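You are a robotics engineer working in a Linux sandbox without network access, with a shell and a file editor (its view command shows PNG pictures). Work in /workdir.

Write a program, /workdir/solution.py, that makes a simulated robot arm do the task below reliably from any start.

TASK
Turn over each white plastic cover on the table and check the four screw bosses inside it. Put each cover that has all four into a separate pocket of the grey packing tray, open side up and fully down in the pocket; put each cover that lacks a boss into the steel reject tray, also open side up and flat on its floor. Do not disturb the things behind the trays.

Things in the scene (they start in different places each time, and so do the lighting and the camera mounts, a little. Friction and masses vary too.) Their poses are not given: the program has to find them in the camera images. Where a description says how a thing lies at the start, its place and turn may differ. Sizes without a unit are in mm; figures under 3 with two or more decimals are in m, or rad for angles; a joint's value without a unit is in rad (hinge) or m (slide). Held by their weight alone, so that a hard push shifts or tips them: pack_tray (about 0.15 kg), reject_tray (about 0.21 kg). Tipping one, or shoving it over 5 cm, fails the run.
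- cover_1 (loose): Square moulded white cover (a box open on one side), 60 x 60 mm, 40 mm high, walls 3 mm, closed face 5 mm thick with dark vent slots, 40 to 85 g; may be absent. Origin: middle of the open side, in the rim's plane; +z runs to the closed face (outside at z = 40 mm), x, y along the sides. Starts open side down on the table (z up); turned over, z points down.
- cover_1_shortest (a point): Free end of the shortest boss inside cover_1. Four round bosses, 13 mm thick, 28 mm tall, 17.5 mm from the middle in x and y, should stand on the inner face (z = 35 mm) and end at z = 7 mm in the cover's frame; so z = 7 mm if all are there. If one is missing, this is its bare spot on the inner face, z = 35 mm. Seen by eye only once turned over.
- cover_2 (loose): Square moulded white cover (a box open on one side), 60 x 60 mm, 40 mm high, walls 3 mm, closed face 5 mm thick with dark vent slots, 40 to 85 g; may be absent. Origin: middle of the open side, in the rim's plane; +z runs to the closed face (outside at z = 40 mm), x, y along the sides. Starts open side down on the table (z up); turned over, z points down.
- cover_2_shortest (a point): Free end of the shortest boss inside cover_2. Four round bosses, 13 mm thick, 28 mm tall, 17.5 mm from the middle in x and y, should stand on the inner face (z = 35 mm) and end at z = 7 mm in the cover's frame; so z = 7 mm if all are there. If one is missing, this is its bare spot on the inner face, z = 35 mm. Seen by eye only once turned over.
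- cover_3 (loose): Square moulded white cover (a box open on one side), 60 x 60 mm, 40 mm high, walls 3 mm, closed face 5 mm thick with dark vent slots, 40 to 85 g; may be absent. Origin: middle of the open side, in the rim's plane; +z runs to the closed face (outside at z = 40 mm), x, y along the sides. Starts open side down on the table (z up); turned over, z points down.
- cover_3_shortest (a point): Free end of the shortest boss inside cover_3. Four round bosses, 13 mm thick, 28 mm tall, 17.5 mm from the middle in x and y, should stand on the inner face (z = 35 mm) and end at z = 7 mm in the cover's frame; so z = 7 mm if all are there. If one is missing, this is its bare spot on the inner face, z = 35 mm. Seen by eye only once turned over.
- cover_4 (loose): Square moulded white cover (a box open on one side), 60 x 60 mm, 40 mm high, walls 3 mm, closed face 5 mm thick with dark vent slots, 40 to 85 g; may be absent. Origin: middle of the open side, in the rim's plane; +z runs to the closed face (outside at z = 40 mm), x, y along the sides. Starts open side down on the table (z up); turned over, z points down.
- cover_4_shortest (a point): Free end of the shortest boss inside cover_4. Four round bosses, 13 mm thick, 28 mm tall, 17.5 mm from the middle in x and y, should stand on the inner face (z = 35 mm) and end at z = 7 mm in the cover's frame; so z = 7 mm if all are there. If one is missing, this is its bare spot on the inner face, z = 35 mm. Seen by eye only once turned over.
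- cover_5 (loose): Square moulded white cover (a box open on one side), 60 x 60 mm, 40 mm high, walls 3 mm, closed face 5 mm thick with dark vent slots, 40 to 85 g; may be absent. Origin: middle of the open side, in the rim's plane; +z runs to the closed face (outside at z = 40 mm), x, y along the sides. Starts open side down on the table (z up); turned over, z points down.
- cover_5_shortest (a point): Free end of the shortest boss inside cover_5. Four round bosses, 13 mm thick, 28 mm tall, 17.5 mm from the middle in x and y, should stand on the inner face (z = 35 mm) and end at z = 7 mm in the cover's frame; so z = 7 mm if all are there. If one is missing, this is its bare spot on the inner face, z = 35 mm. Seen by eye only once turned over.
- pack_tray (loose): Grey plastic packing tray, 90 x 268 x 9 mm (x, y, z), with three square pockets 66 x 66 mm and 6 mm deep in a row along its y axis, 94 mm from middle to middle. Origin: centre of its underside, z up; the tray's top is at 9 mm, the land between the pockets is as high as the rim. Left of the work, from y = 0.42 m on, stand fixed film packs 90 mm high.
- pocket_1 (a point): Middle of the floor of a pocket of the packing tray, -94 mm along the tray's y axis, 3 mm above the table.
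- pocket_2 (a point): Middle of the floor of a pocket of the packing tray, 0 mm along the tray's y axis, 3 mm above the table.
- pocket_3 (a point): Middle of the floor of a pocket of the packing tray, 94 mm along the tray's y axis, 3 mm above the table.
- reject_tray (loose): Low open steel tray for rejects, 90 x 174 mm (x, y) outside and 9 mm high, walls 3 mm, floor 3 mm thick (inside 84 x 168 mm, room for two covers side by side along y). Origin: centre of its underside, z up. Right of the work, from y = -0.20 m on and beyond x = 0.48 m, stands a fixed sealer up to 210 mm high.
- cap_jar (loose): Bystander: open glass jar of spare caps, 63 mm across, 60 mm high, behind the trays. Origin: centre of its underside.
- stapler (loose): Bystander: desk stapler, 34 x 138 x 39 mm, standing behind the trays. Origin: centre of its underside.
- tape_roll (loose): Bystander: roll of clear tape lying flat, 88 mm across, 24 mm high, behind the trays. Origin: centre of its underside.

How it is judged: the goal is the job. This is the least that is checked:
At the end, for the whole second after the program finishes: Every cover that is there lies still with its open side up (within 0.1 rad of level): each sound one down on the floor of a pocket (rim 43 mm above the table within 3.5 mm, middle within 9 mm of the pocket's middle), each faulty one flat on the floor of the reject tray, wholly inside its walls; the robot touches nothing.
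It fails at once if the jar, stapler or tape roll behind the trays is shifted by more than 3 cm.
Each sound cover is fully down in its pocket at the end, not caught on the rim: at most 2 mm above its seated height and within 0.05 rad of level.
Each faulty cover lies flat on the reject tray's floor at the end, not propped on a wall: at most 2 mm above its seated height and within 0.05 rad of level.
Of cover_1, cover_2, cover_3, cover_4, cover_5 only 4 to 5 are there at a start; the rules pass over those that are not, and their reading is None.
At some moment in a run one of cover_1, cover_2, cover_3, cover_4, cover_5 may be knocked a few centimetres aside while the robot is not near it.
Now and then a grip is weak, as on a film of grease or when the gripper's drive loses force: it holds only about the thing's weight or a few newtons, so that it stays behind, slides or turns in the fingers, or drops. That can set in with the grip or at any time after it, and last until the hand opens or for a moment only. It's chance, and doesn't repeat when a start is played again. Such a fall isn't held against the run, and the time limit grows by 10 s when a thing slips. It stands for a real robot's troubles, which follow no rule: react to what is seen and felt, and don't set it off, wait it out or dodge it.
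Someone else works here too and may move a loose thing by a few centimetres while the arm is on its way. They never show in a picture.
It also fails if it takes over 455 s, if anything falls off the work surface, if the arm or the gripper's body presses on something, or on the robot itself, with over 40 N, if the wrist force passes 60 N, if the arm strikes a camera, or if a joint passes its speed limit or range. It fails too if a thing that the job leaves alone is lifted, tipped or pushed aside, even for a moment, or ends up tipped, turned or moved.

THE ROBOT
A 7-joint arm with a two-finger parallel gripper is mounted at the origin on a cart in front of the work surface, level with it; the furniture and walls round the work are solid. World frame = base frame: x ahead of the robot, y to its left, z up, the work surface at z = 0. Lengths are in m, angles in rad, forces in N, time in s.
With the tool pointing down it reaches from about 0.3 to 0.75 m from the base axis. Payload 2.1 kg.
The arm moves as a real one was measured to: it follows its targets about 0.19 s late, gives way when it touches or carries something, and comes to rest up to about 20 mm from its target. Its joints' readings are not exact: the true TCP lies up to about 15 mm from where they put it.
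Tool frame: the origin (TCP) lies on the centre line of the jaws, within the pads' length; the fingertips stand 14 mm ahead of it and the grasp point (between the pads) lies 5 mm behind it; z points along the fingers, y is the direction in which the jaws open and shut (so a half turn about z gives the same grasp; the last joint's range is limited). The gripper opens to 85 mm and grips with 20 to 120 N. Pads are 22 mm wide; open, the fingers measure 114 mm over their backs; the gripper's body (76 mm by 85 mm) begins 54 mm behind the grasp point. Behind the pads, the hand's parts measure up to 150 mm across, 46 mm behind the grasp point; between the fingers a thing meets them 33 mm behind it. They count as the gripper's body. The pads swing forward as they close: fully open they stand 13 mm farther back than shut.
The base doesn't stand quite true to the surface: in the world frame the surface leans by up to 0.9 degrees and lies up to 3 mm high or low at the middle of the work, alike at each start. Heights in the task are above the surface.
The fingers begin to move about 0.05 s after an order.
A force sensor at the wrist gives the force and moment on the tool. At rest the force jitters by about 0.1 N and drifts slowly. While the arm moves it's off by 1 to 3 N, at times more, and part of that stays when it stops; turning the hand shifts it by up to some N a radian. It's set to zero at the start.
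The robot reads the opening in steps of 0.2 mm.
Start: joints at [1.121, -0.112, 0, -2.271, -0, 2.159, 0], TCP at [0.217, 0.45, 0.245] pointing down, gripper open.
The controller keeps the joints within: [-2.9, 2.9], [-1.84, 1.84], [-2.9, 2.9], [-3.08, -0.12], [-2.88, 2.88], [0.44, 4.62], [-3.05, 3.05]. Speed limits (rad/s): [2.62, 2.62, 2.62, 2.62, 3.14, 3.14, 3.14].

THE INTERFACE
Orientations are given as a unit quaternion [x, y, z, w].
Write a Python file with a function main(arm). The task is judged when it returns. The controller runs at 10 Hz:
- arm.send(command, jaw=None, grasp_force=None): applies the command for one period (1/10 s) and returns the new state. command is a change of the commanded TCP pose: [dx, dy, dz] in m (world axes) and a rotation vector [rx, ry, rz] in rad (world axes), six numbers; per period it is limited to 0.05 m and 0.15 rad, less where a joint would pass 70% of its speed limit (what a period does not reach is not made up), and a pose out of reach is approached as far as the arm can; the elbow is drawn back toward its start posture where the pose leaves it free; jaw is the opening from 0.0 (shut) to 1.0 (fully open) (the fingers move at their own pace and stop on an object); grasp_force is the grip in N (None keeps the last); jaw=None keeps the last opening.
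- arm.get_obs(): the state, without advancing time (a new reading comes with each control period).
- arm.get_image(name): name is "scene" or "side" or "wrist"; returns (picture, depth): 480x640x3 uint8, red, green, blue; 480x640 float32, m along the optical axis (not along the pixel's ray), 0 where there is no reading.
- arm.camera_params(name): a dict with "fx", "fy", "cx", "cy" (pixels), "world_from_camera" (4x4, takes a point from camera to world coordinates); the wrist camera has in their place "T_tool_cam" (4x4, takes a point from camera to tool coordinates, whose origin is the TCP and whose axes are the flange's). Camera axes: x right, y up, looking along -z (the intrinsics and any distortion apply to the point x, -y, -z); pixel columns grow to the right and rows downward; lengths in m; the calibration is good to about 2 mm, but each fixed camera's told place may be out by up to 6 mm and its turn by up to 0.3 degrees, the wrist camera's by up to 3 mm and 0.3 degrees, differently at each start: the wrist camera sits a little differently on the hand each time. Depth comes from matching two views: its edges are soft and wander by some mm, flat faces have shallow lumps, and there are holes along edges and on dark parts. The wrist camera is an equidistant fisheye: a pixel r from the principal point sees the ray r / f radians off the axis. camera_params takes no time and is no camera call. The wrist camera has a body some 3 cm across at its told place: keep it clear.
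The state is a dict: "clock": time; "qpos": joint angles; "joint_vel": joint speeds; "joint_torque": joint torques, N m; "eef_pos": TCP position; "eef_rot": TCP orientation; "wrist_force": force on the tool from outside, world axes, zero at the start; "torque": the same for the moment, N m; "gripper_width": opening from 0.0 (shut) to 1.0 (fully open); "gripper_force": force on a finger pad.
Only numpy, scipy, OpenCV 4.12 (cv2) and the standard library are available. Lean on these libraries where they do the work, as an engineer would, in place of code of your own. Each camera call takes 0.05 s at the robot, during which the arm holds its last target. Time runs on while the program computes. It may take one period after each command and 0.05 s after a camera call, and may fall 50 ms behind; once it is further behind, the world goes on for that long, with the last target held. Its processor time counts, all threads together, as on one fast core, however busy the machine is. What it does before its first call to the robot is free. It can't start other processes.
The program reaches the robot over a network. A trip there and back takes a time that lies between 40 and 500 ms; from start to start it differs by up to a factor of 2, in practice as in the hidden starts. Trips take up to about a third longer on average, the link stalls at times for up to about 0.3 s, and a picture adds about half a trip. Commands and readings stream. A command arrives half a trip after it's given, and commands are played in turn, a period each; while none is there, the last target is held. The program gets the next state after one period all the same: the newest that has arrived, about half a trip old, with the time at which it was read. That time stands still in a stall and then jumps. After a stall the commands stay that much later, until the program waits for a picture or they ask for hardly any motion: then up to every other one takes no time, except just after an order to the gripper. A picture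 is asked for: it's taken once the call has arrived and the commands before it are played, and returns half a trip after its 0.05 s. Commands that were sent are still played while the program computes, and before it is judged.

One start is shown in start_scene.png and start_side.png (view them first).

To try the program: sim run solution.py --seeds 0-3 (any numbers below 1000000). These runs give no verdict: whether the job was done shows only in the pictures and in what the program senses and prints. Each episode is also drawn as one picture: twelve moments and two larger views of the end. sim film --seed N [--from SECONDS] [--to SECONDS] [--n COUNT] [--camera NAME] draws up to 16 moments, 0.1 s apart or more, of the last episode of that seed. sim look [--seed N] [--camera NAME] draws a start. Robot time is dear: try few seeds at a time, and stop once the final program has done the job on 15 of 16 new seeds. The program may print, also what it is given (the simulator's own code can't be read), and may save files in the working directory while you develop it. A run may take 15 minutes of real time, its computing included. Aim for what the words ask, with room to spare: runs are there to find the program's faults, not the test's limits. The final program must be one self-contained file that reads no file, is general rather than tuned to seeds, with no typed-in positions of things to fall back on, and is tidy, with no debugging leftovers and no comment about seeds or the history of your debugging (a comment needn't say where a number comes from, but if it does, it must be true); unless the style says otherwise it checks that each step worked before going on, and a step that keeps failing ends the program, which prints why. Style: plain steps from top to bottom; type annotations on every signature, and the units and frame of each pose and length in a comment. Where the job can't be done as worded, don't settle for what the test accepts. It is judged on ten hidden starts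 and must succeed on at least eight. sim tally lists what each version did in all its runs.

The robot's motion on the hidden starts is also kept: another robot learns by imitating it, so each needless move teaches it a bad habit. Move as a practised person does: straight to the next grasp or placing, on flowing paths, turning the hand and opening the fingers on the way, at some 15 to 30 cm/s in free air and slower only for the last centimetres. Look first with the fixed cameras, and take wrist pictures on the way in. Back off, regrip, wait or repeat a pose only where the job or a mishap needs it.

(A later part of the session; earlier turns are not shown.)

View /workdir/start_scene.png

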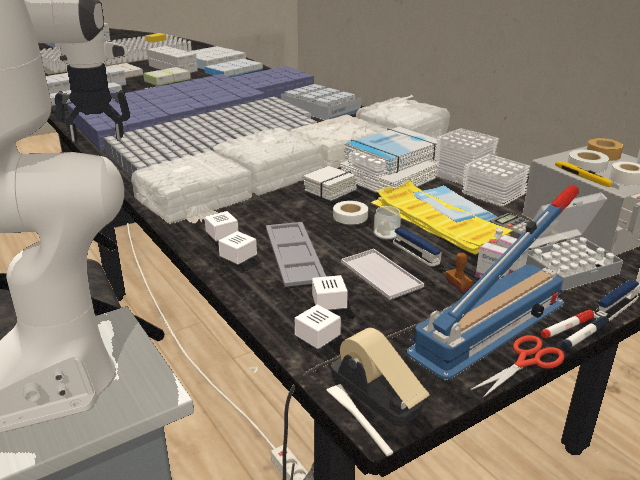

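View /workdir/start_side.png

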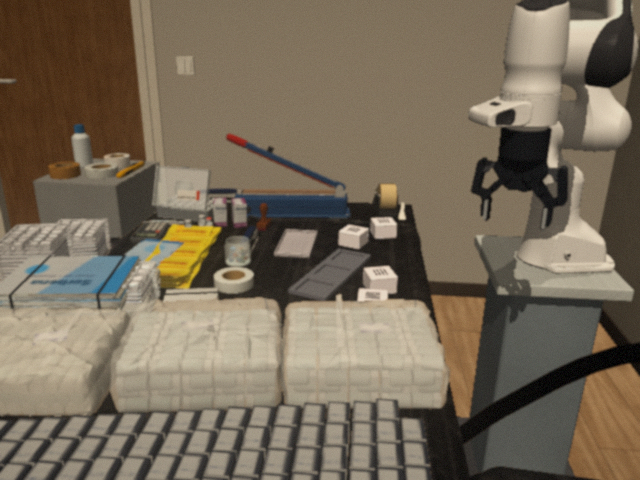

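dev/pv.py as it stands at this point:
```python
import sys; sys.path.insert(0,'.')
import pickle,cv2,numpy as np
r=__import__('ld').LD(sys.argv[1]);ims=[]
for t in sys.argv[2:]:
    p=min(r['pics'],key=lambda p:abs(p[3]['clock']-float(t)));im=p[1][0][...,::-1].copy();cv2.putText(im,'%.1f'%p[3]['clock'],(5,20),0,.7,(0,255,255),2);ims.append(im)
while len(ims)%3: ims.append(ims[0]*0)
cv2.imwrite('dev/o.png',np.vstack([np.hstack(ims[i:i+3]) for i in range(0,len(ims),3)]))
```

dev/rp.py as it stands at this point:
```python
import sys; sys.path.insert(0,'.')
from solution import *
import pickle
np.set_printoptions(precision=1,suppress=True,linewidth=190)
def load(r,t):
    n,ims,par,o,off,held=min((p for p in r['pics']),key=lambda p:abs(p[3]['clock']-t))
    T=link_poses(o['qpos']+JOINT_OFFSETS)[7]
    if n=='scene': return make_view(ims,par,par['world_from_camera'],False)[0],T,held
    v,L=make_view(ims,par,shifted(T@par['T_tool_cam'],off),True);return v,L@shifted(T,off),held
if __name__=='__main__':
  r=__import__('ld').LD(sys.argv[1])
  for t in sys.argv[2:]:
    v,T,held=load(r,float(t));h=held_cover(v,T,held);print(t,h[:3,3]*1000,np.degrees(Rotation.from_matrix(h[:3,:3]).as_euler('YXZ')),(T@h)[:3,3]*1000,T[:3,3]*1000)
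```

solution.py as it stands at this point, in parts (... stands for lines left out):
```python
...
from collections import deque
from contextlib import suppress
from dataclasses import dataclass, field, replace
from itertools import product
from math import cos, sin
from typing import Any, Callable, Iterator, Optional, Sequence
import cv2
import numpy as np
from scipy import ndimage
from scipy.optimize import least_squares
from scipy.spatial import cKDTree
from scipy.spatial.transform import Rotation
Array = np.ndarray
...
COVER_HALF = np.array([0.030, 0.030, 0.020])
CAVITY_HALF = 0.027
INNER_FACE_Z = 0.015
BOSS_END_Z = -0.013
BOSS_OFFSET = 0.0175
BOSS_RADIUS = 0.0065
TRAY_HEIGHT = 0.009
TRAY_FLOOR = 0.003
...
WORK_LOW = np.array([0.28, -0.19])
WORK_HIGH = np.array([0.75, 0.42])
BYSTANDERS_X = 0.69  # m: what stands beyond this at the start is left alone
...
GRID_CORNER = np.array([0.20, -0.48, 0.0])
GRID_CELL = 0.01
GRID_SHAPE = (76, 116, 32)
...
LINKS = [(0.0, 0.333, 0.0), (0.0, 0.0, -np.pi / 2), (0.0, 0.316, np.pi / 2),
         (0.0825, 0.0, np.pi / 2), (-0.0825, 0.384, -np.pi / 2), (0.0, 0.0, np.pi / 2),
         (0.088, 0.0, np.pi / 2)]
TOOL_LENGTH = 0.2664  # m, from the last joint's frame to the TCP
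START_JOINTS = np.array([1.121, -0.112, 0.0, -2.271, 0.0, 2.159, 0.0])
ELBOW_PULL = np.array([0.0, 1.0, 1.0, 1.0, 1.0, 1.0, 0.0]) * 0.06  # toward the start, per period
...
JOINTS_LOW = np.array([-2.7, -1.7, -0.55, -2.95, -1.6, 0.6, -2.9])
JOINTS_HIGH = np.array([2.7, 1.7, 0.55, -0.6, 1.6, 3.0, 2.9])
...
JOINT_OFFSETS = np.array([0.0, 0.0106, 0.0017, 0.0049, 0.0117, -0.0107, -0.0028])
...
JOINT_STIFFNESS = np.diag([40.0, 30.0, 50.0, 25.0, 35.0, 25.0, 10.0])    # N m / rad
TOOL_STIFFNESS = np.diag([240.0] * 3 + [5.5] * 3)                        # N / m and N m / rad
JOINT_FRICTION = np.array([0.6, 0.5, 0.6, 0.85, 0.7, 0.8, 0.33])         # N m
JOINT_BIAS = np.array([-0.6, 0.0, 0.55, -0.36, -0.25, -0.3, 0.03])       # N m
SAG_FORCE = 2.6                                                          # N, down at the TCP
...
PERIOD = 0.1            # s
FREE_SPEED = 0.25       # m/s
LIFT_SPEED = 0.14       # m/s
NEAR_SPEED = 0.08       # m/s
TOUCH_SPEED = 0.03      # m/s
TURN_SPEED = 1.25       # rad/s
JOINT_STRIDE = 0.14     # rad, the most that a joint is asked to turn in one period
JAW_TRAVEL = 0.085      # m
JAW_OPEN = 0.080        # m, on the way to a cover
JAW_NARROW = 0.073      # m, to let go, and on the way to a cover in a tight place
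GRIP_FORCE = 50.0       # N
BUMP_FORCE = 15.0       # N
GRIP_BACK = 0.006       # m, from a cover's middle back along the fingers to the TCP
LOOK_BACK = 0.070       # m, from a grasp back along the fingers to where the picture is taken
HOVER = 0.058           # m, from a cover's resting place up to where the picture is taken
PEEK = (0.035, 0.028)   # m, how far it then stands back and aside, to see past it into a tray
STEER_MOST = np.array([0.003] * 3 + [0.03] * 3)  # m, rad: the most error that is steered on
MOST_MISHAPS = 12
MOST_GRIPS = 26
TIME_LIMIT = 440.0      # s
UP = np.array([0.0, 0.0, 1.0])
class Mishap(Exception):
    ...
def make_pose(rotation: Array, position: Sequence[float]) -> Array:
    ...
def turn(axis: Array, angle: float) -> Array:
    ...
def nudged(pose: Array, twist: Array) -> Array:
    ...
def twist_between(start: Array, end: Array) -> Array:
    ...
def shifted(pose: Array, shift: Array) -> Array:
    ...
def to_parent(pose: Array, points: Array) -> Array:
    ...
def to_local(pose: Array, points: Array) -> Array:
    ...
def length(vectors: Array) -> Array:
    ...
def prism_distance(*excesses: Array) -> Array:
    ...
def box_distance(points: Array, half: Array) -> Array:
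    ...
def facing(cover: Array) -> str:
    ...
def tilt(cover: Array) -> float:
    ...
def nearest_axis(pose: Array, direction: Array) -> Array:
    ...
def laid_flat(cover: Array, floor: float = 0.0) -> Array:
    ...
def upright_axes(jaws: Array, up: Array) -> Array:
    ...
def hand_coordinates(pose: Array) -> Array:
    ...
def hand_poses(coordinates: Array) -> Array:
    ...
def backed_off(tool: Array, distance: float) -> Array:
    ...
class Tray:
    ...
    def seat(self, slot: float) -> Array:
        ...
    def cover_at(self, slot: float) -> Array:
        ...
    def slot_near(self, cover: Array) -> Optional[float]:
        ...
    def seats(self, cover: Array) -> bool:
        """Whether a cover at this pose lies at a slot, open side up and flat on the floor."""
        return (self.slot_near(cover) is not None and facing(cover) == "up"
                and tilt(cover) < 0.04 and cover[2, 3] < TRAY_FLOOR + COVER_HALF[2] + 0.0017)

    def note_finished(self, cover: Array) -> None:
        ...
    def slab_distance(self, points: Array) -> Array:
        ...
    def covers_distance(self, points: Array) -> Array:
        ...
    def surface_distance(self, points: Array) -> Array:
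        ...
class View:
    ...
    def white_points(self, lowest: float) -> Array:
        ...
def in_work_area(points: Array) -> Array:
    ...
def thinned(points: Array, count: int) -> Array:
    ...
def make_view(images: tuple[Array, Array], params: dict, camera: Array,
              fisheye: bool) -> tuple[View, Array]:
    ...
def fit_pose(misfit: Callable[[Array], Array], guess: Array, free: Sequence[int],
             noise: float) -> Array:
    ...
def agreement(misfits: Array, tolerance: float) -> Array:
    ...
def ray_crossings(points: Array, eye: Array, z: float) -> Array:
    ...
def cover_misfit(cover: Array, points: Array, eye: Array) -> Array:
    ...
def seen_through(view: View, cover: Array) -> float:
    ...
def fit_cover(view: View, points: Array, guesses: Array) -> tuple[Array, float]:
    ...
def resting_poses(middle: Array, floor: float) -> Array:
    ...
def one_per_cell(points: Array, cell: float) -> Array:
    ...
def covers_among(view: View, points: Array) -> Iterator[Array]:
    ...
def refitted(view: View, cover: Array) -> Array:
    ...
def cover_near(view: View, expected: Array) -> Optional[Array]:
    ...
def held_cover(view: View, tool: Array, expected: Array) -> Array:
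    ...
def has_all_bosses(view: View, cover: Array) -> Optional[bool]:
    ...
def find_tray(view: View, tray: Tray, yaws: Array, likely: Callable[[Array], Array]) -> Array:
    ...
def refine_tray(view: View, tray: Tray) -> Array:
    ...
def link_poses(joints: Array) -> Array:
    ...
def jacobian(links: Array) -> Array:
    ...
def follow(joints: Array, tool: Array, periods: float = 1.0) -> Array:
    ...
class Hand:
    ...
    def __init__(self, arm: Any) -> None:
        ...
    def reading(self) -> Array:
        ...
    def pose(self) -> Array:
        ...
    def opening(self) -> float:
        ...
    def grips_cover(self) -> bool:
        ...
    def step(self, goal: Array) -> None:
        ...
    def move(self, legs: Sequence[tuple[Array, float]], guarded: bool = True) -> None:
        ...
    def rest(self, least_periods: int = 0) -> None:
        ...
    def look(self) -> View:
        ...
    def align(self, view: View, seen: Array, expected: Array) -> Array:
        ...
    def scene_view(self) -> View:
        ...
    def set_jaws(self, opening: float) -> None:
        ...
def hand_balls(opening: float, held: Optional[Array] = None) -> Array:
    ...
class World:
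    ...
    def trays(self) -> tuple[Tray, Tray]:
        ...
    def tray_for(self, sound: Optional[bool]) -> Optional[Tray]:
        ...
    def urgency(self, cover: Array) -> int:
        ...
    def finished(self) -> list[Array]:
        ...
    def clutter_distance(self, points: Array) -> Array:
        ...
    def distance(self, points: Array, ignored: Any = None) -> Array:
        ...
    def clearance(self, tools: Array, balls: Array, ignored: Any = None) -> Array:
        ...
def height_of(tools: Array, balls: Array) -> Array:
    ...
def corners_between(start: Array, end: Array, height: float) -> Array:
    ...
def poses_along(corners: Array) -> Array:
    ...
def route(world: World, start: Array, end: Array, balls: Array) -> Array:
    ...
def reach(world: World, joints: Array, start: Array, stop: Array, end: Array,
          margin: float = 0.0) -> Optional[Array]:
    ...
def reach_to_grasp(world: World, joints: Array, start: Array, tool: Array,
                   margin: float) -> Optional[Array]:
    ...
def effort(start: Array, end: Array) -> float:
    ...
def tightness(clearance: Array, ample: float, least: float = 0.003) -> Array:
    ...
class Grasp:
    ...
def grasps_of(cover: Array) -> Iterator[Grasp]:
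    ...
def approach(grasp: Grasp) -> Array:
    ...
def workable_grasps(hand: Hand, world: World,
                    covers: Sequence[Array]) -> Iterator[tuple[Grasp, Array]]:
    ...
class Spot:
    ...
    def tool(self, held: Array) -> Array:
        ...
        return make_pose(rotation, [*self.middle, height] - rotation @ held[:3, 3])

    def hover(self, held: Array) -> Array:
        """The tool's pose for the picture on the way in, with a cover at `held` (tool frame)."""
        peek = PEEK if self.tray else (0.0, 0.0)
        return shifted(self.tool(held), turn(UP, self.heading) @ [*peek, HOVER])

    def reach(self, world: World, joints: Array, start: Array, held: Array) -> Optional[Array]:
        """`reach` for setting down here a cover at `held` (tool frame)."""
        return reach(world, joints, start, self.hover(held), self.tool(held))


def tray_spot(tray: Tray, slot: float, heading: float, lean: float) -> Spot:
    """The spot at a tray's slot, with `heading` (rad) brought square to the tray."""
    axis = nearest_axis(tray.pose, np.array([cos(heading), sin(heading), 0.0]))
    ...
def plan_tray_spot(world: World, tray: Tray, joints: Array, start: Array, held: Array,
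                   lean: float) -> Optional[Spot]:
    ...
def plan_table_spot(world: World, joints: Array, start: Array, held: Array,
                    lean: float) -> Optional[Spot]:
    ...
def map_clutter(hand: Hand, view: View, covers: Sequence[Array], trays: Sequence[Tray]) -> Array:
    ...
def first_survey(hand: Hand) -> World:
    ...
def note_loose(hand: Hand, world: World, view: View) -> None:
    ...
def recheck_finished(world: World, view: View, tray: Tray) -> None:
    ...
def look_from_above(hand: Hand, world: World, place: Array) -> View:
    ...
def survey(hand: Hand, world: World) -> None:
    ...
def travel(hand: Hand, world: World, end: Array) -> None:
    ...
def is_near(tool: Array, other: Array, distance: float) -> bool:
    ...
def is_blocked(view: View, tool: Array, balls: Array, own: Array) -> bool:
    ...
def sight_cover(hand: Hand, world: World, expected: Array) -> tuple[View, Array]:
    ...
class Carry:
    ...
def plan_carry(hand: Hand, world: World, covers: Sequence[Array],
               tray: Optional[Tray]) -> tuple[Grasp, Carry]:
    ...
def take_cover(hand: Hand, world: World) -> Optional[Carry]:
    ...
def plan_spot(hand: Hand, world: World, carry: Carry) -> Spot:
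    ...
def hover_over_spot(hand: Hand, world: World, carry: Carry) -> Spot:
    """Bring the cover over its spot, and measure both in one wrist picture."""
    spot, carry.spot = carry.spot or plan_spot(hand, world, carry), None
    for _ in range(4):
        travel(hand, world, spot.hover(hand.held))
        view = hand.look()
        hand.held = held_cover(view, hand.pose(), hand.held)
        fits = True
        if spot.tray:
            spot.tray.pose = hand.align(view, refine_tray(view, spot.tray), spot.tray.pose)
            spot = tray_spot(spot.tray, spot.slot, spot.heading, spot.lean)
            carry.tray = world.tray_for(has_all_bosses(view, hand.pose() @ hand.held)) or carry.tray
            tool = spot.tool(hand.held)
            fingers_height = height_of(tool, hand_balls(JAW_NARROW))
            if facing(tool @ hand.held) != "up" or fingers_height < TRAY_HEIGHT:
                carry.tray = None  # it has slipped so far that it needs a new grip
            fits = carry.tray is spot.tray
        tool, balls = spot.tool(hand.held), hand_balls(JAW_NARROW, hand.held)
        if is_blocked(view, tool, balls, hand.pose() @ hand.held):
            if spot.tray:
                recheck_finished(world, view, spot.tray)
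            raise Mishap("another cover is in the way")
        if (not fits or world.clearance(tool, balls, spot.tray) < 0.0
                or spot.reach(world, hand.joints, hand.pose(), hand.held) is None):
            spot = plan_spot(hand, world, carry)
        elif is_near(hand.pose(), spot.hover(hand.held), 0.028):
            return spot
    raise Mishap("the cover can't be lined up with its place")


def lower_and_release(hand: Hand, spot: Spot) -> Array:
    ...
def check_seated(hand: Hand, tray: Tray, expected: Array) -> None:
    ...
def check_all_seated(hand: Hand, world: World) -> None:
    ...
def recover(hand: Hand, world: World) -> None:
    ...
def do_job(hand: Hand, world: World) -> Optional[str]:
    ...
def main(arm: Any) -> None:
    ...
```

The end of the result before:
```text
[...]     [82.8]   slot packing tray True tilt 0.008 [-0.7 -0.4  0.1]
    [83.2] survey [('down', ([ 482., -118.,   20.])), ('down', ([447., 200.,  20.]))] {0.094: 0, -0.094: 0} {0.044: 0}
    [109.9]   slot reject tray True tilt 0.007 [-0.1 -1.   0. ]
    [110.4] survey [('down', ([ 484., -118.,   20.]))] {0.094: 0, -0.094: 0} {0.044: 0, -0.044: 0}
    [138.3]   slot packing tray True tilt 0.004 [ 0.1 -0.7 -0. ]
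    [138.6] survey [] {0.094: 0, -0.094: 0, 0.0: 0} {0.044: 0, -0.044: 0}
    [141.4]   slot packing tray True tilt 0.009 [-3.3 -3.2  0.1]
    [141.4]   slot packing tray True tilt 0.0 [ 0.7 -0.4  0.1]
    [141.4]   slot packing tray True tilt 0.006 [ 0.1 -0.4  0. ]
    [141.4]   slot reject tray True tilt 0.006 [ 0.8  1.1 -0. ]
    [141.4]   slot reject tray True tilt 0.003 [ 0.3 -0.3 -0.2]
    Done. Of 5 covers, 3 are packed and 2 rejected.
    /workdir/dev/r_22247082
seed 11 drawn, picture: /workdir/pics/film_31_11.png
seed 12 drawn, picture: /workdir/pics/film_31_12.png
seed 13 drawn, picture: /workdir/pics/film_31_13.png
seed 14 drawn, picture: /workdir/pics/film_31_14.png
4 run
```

```bash
cd /workdir && python3 - <<'E'
exec(open('dev/ed.py').read())
rep("and tilt(cover) < 0.04 and cover[2, 3] < TRAY_FLOOR + COVER_HALF[2] + 0.0017)","and tilt(cover) < 0.04 and abs(cover[2, 3] - TRAY_FLOOR - COVER_HALF[2]) < 0.0017)")
save()
E
awk '/^seed 13: ran/,/^seed 14: ran/' dev/out2.txt | sed -n '/\[94.8/,$p' | cut -c1-200; python3 dev/pv.py dev/r_22271838 164.1 131.8 160.3
```

View /workdir/pics/film_31_13.png

View /workdir/dev/o.png

```text
    [94.8] survey [('down', array([402., -88.,  20.])), ('down', array([397., 285.,  20.]))] {-0.094: 0, 0.0: 0} {0.044: 0}
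    [98.2]  look [ 430.  -55.   80. -131.  -35.   -0.] err [-1.   1.   0.1 -0.2  0.3  0.1] v 0.005
    [98.2]   align [-4.6 -7.5 -0.1] off [-5.2 -0.1] tilt 0.007
    [100.8]   jaws 58.9 55 err [-2.  -0.   0.4  0.  -0.  -0. ] st [ 0.  0. -0.]
    [104.9]  look [ 427.  -73.   90. -120.   55.   -0.] err [ 0.5  1.3 -2.3 -0.2  0.2  0.6] v 0.032
    [104.9]   held [-0.1 -0.3 -0.  -0.1  0.5  0.3]
    [107.8]   jaws 73.0 0 err [ 2.9 -0.7  0.5 -0.1 -0.2 -0. ] st [ 0.5 -0.5 -0.1]
    [112.5]  look [ 460.  -17.   69. -120.  -55.    0.] err [-1.7 -1.7 -2.9 -0.3 -0.  -0. ] v 0.072
    [112.5]   align [ 3.4  3.6 -0.2] off [-8.6 -3.7] tilt 0.014
    [112.5]   sound True
    [115.3]   jaws 58.9 59 err [-0.1 -1.6 -1.2 -0.4 -0.   0. ] st [ 0. -0. -0.]
    [119.0]  look [ 655.  244.   82. -118.   34.    0.] err [-1.3 -1.8 -2.7 -0.4  0.3  0. ] v 0.001
    [119.0]   held [ 1.  -2.5  1.9 -0.2  0.5  0.2]
    [119.0]   align [-5.  -5.1  0. ] off [-3.6  1.4] tilt 0.0
    [119.0]   sound True
    [125.0]  look [606. 286.  80. 152.  35.  -0.] err [ 1.8  0.2 -6.3  0.3  0.  -0.3] v 0.053
    [125.0]   held [-0.1 -0.2 -0.1 -0.5  0.2  0.1]
    [125.0]   align [-3.6  1.1  0. ] off [-0.   0.3] tilt 0.0
    [125.0]   sound True
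    [129.7]   jaws 72.8 0 err [ 1.5  0.7  0.9  0.3 -0.2  0.1] st [0.4 0.5 0.2]
    [131.8]  look [649. 295.  88. 152.  36.   1.] err [ 1.3  0.9 -0.3  0.  -0.2 -0.5] v 0.001
    [131.8]   slot packing tray True tilt 0.006 [ 0.8 -1.3 -0. ]
    [132.4] survey [('down', array([398., 283.,  20.]))] {-0.094: 0, 0.0: 0, 0.094: 0} {0.044: 0}
    [135.2]  look [424. 246.  79. 126. -35.   0.] err [ 0.7 -1.3 -1.9 -0.3  0.5 -0.1] v 0.001
    [135.2]   align [ 0.6  6.8 -0. ] off [-0.6 -6.5] tilt 0.001
    [137.9]   jaws 58.9 56 err [-2.3 -1.2  0.7 -0.5  0.2 -0.3] st [0. 0. 0.]
    [141.6]  look [381. 273.  90. 130.  55.  -1.] err [ 0.8 -1.  -3.   0.2 -0.2 -0.7] v 0.025
    [141.6]   held [ 0.5 -0.4  0.7 -0.   0.1  0.2]
    [144.3]   jaws 73.0 0 err [ 2.1  0.7  1.   0.1 -0.4 -0.1] st [0.3 0.4 0.1]
    [148.6]  look [425. 224.  70. 132. -55.   0.] err [-1.6  0.7 -2.1 -0.2  0.4 -0.1] v 0.058
    [148.6]   align [ 2.9 -4.7 -0.2] off [-3.5 -1.8] tilt 0.001
    [148.6]   sound False
    [151.2]   jaws 58.7 59 err [-1.4  0.7  1.9 -0.2  0.2 -0.2] st [0. 0. 0.]
    [155.3]  look [622. -58.  81.  82.  35.  -0.] err [-0.1  1.6 -4.   0.3 -0.1 -0.2] v 0.002
    [155.3]   held [ 2.1 -2.8  3.6 -0.2 -0.2  0.3]
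    [155.3]   align [ 2.3 10.1  0. ] off [ -5.8 -11.9] tilt 0.0
    [155.3]   sound False
    [158.2]   jaws 73.0 0 err [-0.4  0.8  0.8  0.4 -0.2 -0.4] st [0.4 0.3 0.1]
    [160.3]  look [650. -98.  91.  83.  35.  -0.] err [ 1.6 -0.3  0.8 -0.2 -0.1 -0.3] v 0.001
    [160.3]   slot reject tray True tilt 0.004 [-0.5 -0.2 -0. ]
    [161.0] survey [] {-0.094: 0, 0.0: 0, 0.094: 0} {0.044: 0, -0.044: 0}
    [164.1]  look [643.  93. 188.   8.  -0.  -0.] err [ 2.7  0.8 -0.6  0.1 -0.1 -0.2] v 0.013
    [164.1]   slot packing tray True tilt 0.001 [-0.4 -5.1 -0. ]
    [164.1]   slot packing tray True tilt 0.002 [ 1.9 -7.4  0.1]
    [164.1]   slot packing tray True tilt 0.005 [ 2.7 -8.6  0.1]
    [164.1]   slot reject tray True tilt 0.002 [-0.3 -1.   0.1]
    [164.1]   slot reject tray True tilt 0.007 [-0.7 -0.2  0. ]
    Done. Of 5 covers, 3 are packed and 2 rejected.
    /workdir/dev/r_22271838
seed 14: ran (143.48 s, 4.47 s of it while the program computed)
```

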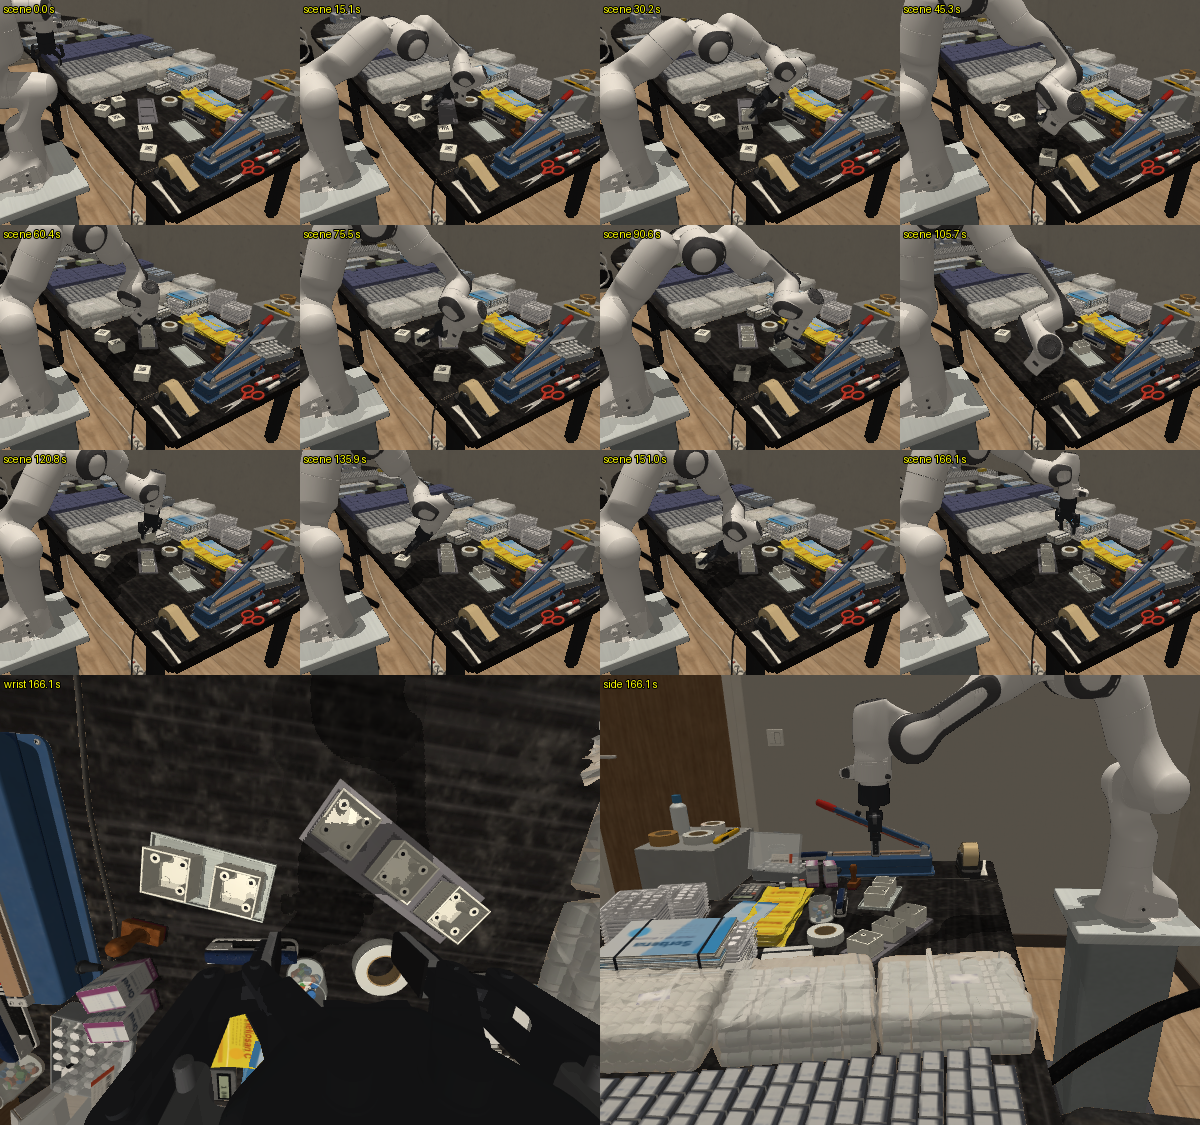

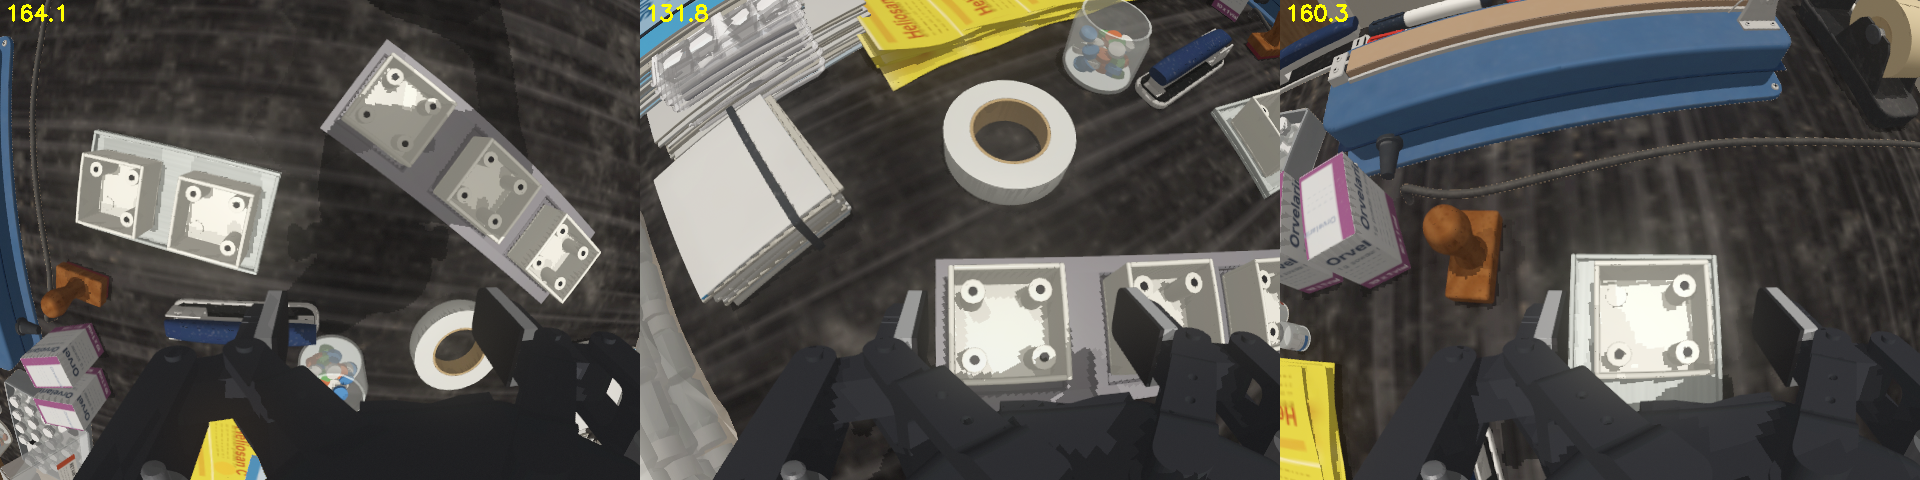

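```bash
cd /workdir && cat > dev/t10.py <<'E'
import sys; sys.path.insert(0,'.'); sys.path.insert(0,'dev')
from rp import *; import ld, solution as S
r=ld.LD('dev/r_22271838')
class H:
    held=None
    def __init__(s): s.t=0
    def scene_view(s): return load(r,s.t)[0]
    def pose(s): return load(r,s.t)[1]
h=H(); w=first_survey(h); w.total=0
w.pack.filled={-0.094:np.zeros(3),0.0:np.zeros(3)}; h.t=94.8; survey(h,w)
v,T,held=load(r,119.0); held2=held_cover(v,T,held)
for hd in (held,held2):
  sp=tray_spot(w.pack,0.094,np.radians(-118),np.radians(35))
  tool=sp.tool(hd);b=hand_balls(JAW_NARROW,hd)
  print(w.clearance(tool,b,w.pack)*1000, (w.distance(to_parent(tool,b[:,:3]),w.pack)-b[:,3]).argmin())
  for t in (112.5,115.3,117,118,119):
    o=min((s[0] for s in r['steps']),key=lambda o:abs(o['clock']-t));q=o['qpos']+JOINT_OFFSETS
    j=sp.reach(w,q,link_poses(q)[7],hd); print(t,q.round(2).tolist(),None if j is None else j.round(2).tolist())
E
python3 dev/t10.py; grep -c ' look' dev/out2.txt; grep -cE '  (held|sound)' dev/out2.txt; awk '/^seed .*ran/{s=$2} / held/{h[s]++} END{for(k in h)print k,h[k]}' dev/out2.txt
```

```text
14.284643859420742 22
112.5 [0.24, 0.6, 0.05, -1.89, -0.63, 1.64, 2.73] None
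115.3 [0.35, 0.6, -0.15, -2.03, -0.61, 1.84, 2.7] None
117 [0.39, 0.38, -0.18, -2.03, -0.39, 1.96, 2.54] None
118 [0.09, 0.45, 0.2, -2.02, 0.48, 2.68, 1.91] None
119 [-0.07, 0.61, 0.41, -1.93, 0.69, 2.82, 1.66] None
15.879303355468652 22
112.5 [0.24, 0.6, 0.05, -1.89, -0.63, 1.64, 2.73] None
115.3 [0.35, 0.6, -0.15, -2.03, -0.61, 1.84, 2.7] None
117 [0.39, 0.38, -0.18, -2.03, -0.39, 1.96, 2.54] None
118 [0.09, 0.45, 0.2, -2.02, 0.48, 2.68, 1.91] None
119 [-0.07, 0.61, 0.41, -1.93, 0.69, 2.82, 1.66] None
100
78
11: 8
12: 10
13: 11
14: 10
```

```bash
cd /workdir && python3 - <<'E'
exec(open('dev/ed.py').read())
rep('''    def reach(self, world: World, joints: Array, start: Array, held: Array) -> Optional[Array]:
        """`reach` for setting down here a cover at `held` (tool frame)."""
        return reach(world, joints, start, self.hover(held), self.tool(held))''','''    def reach(self, world: World, joints: Array, start: Array, held: Array,
              margin: float = 0.0) -> Optional[Array]:
        """`reach` for setting down here a cover at `held` (tool frame)."""
        return reach(world, joints, start, self.hover(held), self.tool(held), margin)''')
rep('''        if (not fits or world.clearance(tool, balls, spot.tray) < 0.0
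                or spot.reach(world, hand.joints, hand.pose(), hand.held) is None):
''','''        # This near, the joints' forecast is sure enough to use some of their reserve.
        joints = spot.reach(world, hand.joints, hand.pose(), hand.held, margin=-0.08)
        if not fits or joints is None or world.clearance(tool, balls, spot.tray) < 0.0:
''')
save()
E
sed -i 's/link_poses(q)\[7\],hd)/link_poses(q)[7],hd,m:=float(sys.argv[1]))/' dev/t10.py; python3 dev/t10.py -0.08;python3 dev/t10.py -0.3
```

```text
14.284643859420742 22
112.5 [0.24, 0.6, 0.05, -1.89, -0.63, 1.64, 2.73] [-0.16, 0.78, 0.59, -1.95, 0.51, 3.03, 1.76]
115.3 [0.35, 0.6, -0.15, -2.03, -0.61, 1.84, 2.7] [-0.12, 0.77, 0.56, -1.94, 0.61, 3.02, 1.69]
117 [0.39, 0.38, -0.18, -2.03, -0.39, 1.96, 2.54] [-0.1, 0.76, 0.53, -1.93, 0.67, 3.01, 1.65]
118 [0.09, 0.45, 0.2, -2.02, 0.48, 2.68, 1.91] [-0.08, 0.75, 0.52, -1.92, 0.7, 3.0, 1.62]
119 [-0.07, 0.61, 0.41, -1.93, 0.69, 2.82, 1.66] [-0.09, 0.76, 0.53, -1.93, 0.68, 3.01, 1.64]
15.879303355468652 22
112.5 [0.24, 0.6, 0.05, -1.89, -0.63, 1.64, 2.73] [-0.17, 0.78, 0.61, -1.96, 0.52, 3.05, 1.75]
115.3 [0.35, 0.6, -0.15, -2.03, -0.61, 1.84, 2.7] [-0.14, 0.77, 0.58, -1.95, 0.62, 3.03, 1.67]
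117 [0.39, 0.38, -0.18, -2.03, -0.39, 1.96, 2.54] [-0.11, 0.76, 0.55, -1.94, 0.69, 3.02, 1.62]
118 [0.09, 0.45, 0.2, -2.02, 0.48, 2.68, 1.91] [-0.09, 0.75, 0.54, -1.94, 0.73, 3.01, 1.59]
119 [-0.07, 0.61, 0.41, -1.93, 0.69, 2.82, 1.66] [-0.1, 0.75, 0.55, -1.94, 0.7, 3.02, 1.61]
14.284643859420742 22
112.5 [0.24, 0.6, 0.05, -1.89, -0.63, 1.64, 2.73] [-0.16, 0.78, 0.59, -1.95, 0.51, 3.03, 1.76]
115.3 [0.35, 0.6, -0.15, -2.03, -0.61, 1.84, 2.7] [-0.12, 0.77, 0.56, -1.94, 0.61, 3.02, 1.69]
117 [0.39, 0.38, -0.18, -2.03, -0.39, 1.96, 2.54] [-0.1, 0.76, 0.53, -1.93, 0.67, 3.01, 1.65]
118 [0.09, 0.45, 0.2, -2.02, 0.48, 2.68, 1.91] [-0.08, 0.75, 0.52, -1.92, 0.7, 3.0, 1.62]
119 [-0.07, 0.61, 0.41, -1.93, 0.69, 2.82, 1.66] [-0.09, 0.76, 0.53, -1.93, 0.68, 3.01, 1.64]
15.879303355468652 22
112.5 [0.24, 0.6, 0.05, -1.89, -0.63, 1.64, 2.73] [-0.17, 0.78, 0.61, -1.96, 0.52, 3.05, 1.75]
115.3 [0.35, 0.6, -0.15, -2.03, -0.61, 1.84, 2.7] [-0.14, 0.77, 0.58, -1.95, 0.62, 3.03, 1.67]
117 [0.39, 0.38, -0.18, -2.03, -0.39, 1.96, 2.54] [-0.11, 0.76, 0.55, -1.94, 0.69, 3.02, 1.62]
118 [0.09, 0.45, 0.2, -2.02, 0.48, 2.68, 1.91] [-0.09, 0.75, 0.54, -1.94, 0.73, 3.01, 1.59]
119 [-0.07, 0.61, 0.41, -1.93, 0.69, 2.82, 1.66] [-0.1, 0.75, 0.55, -1.94, 0.7, 3.02, 1.61]
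```

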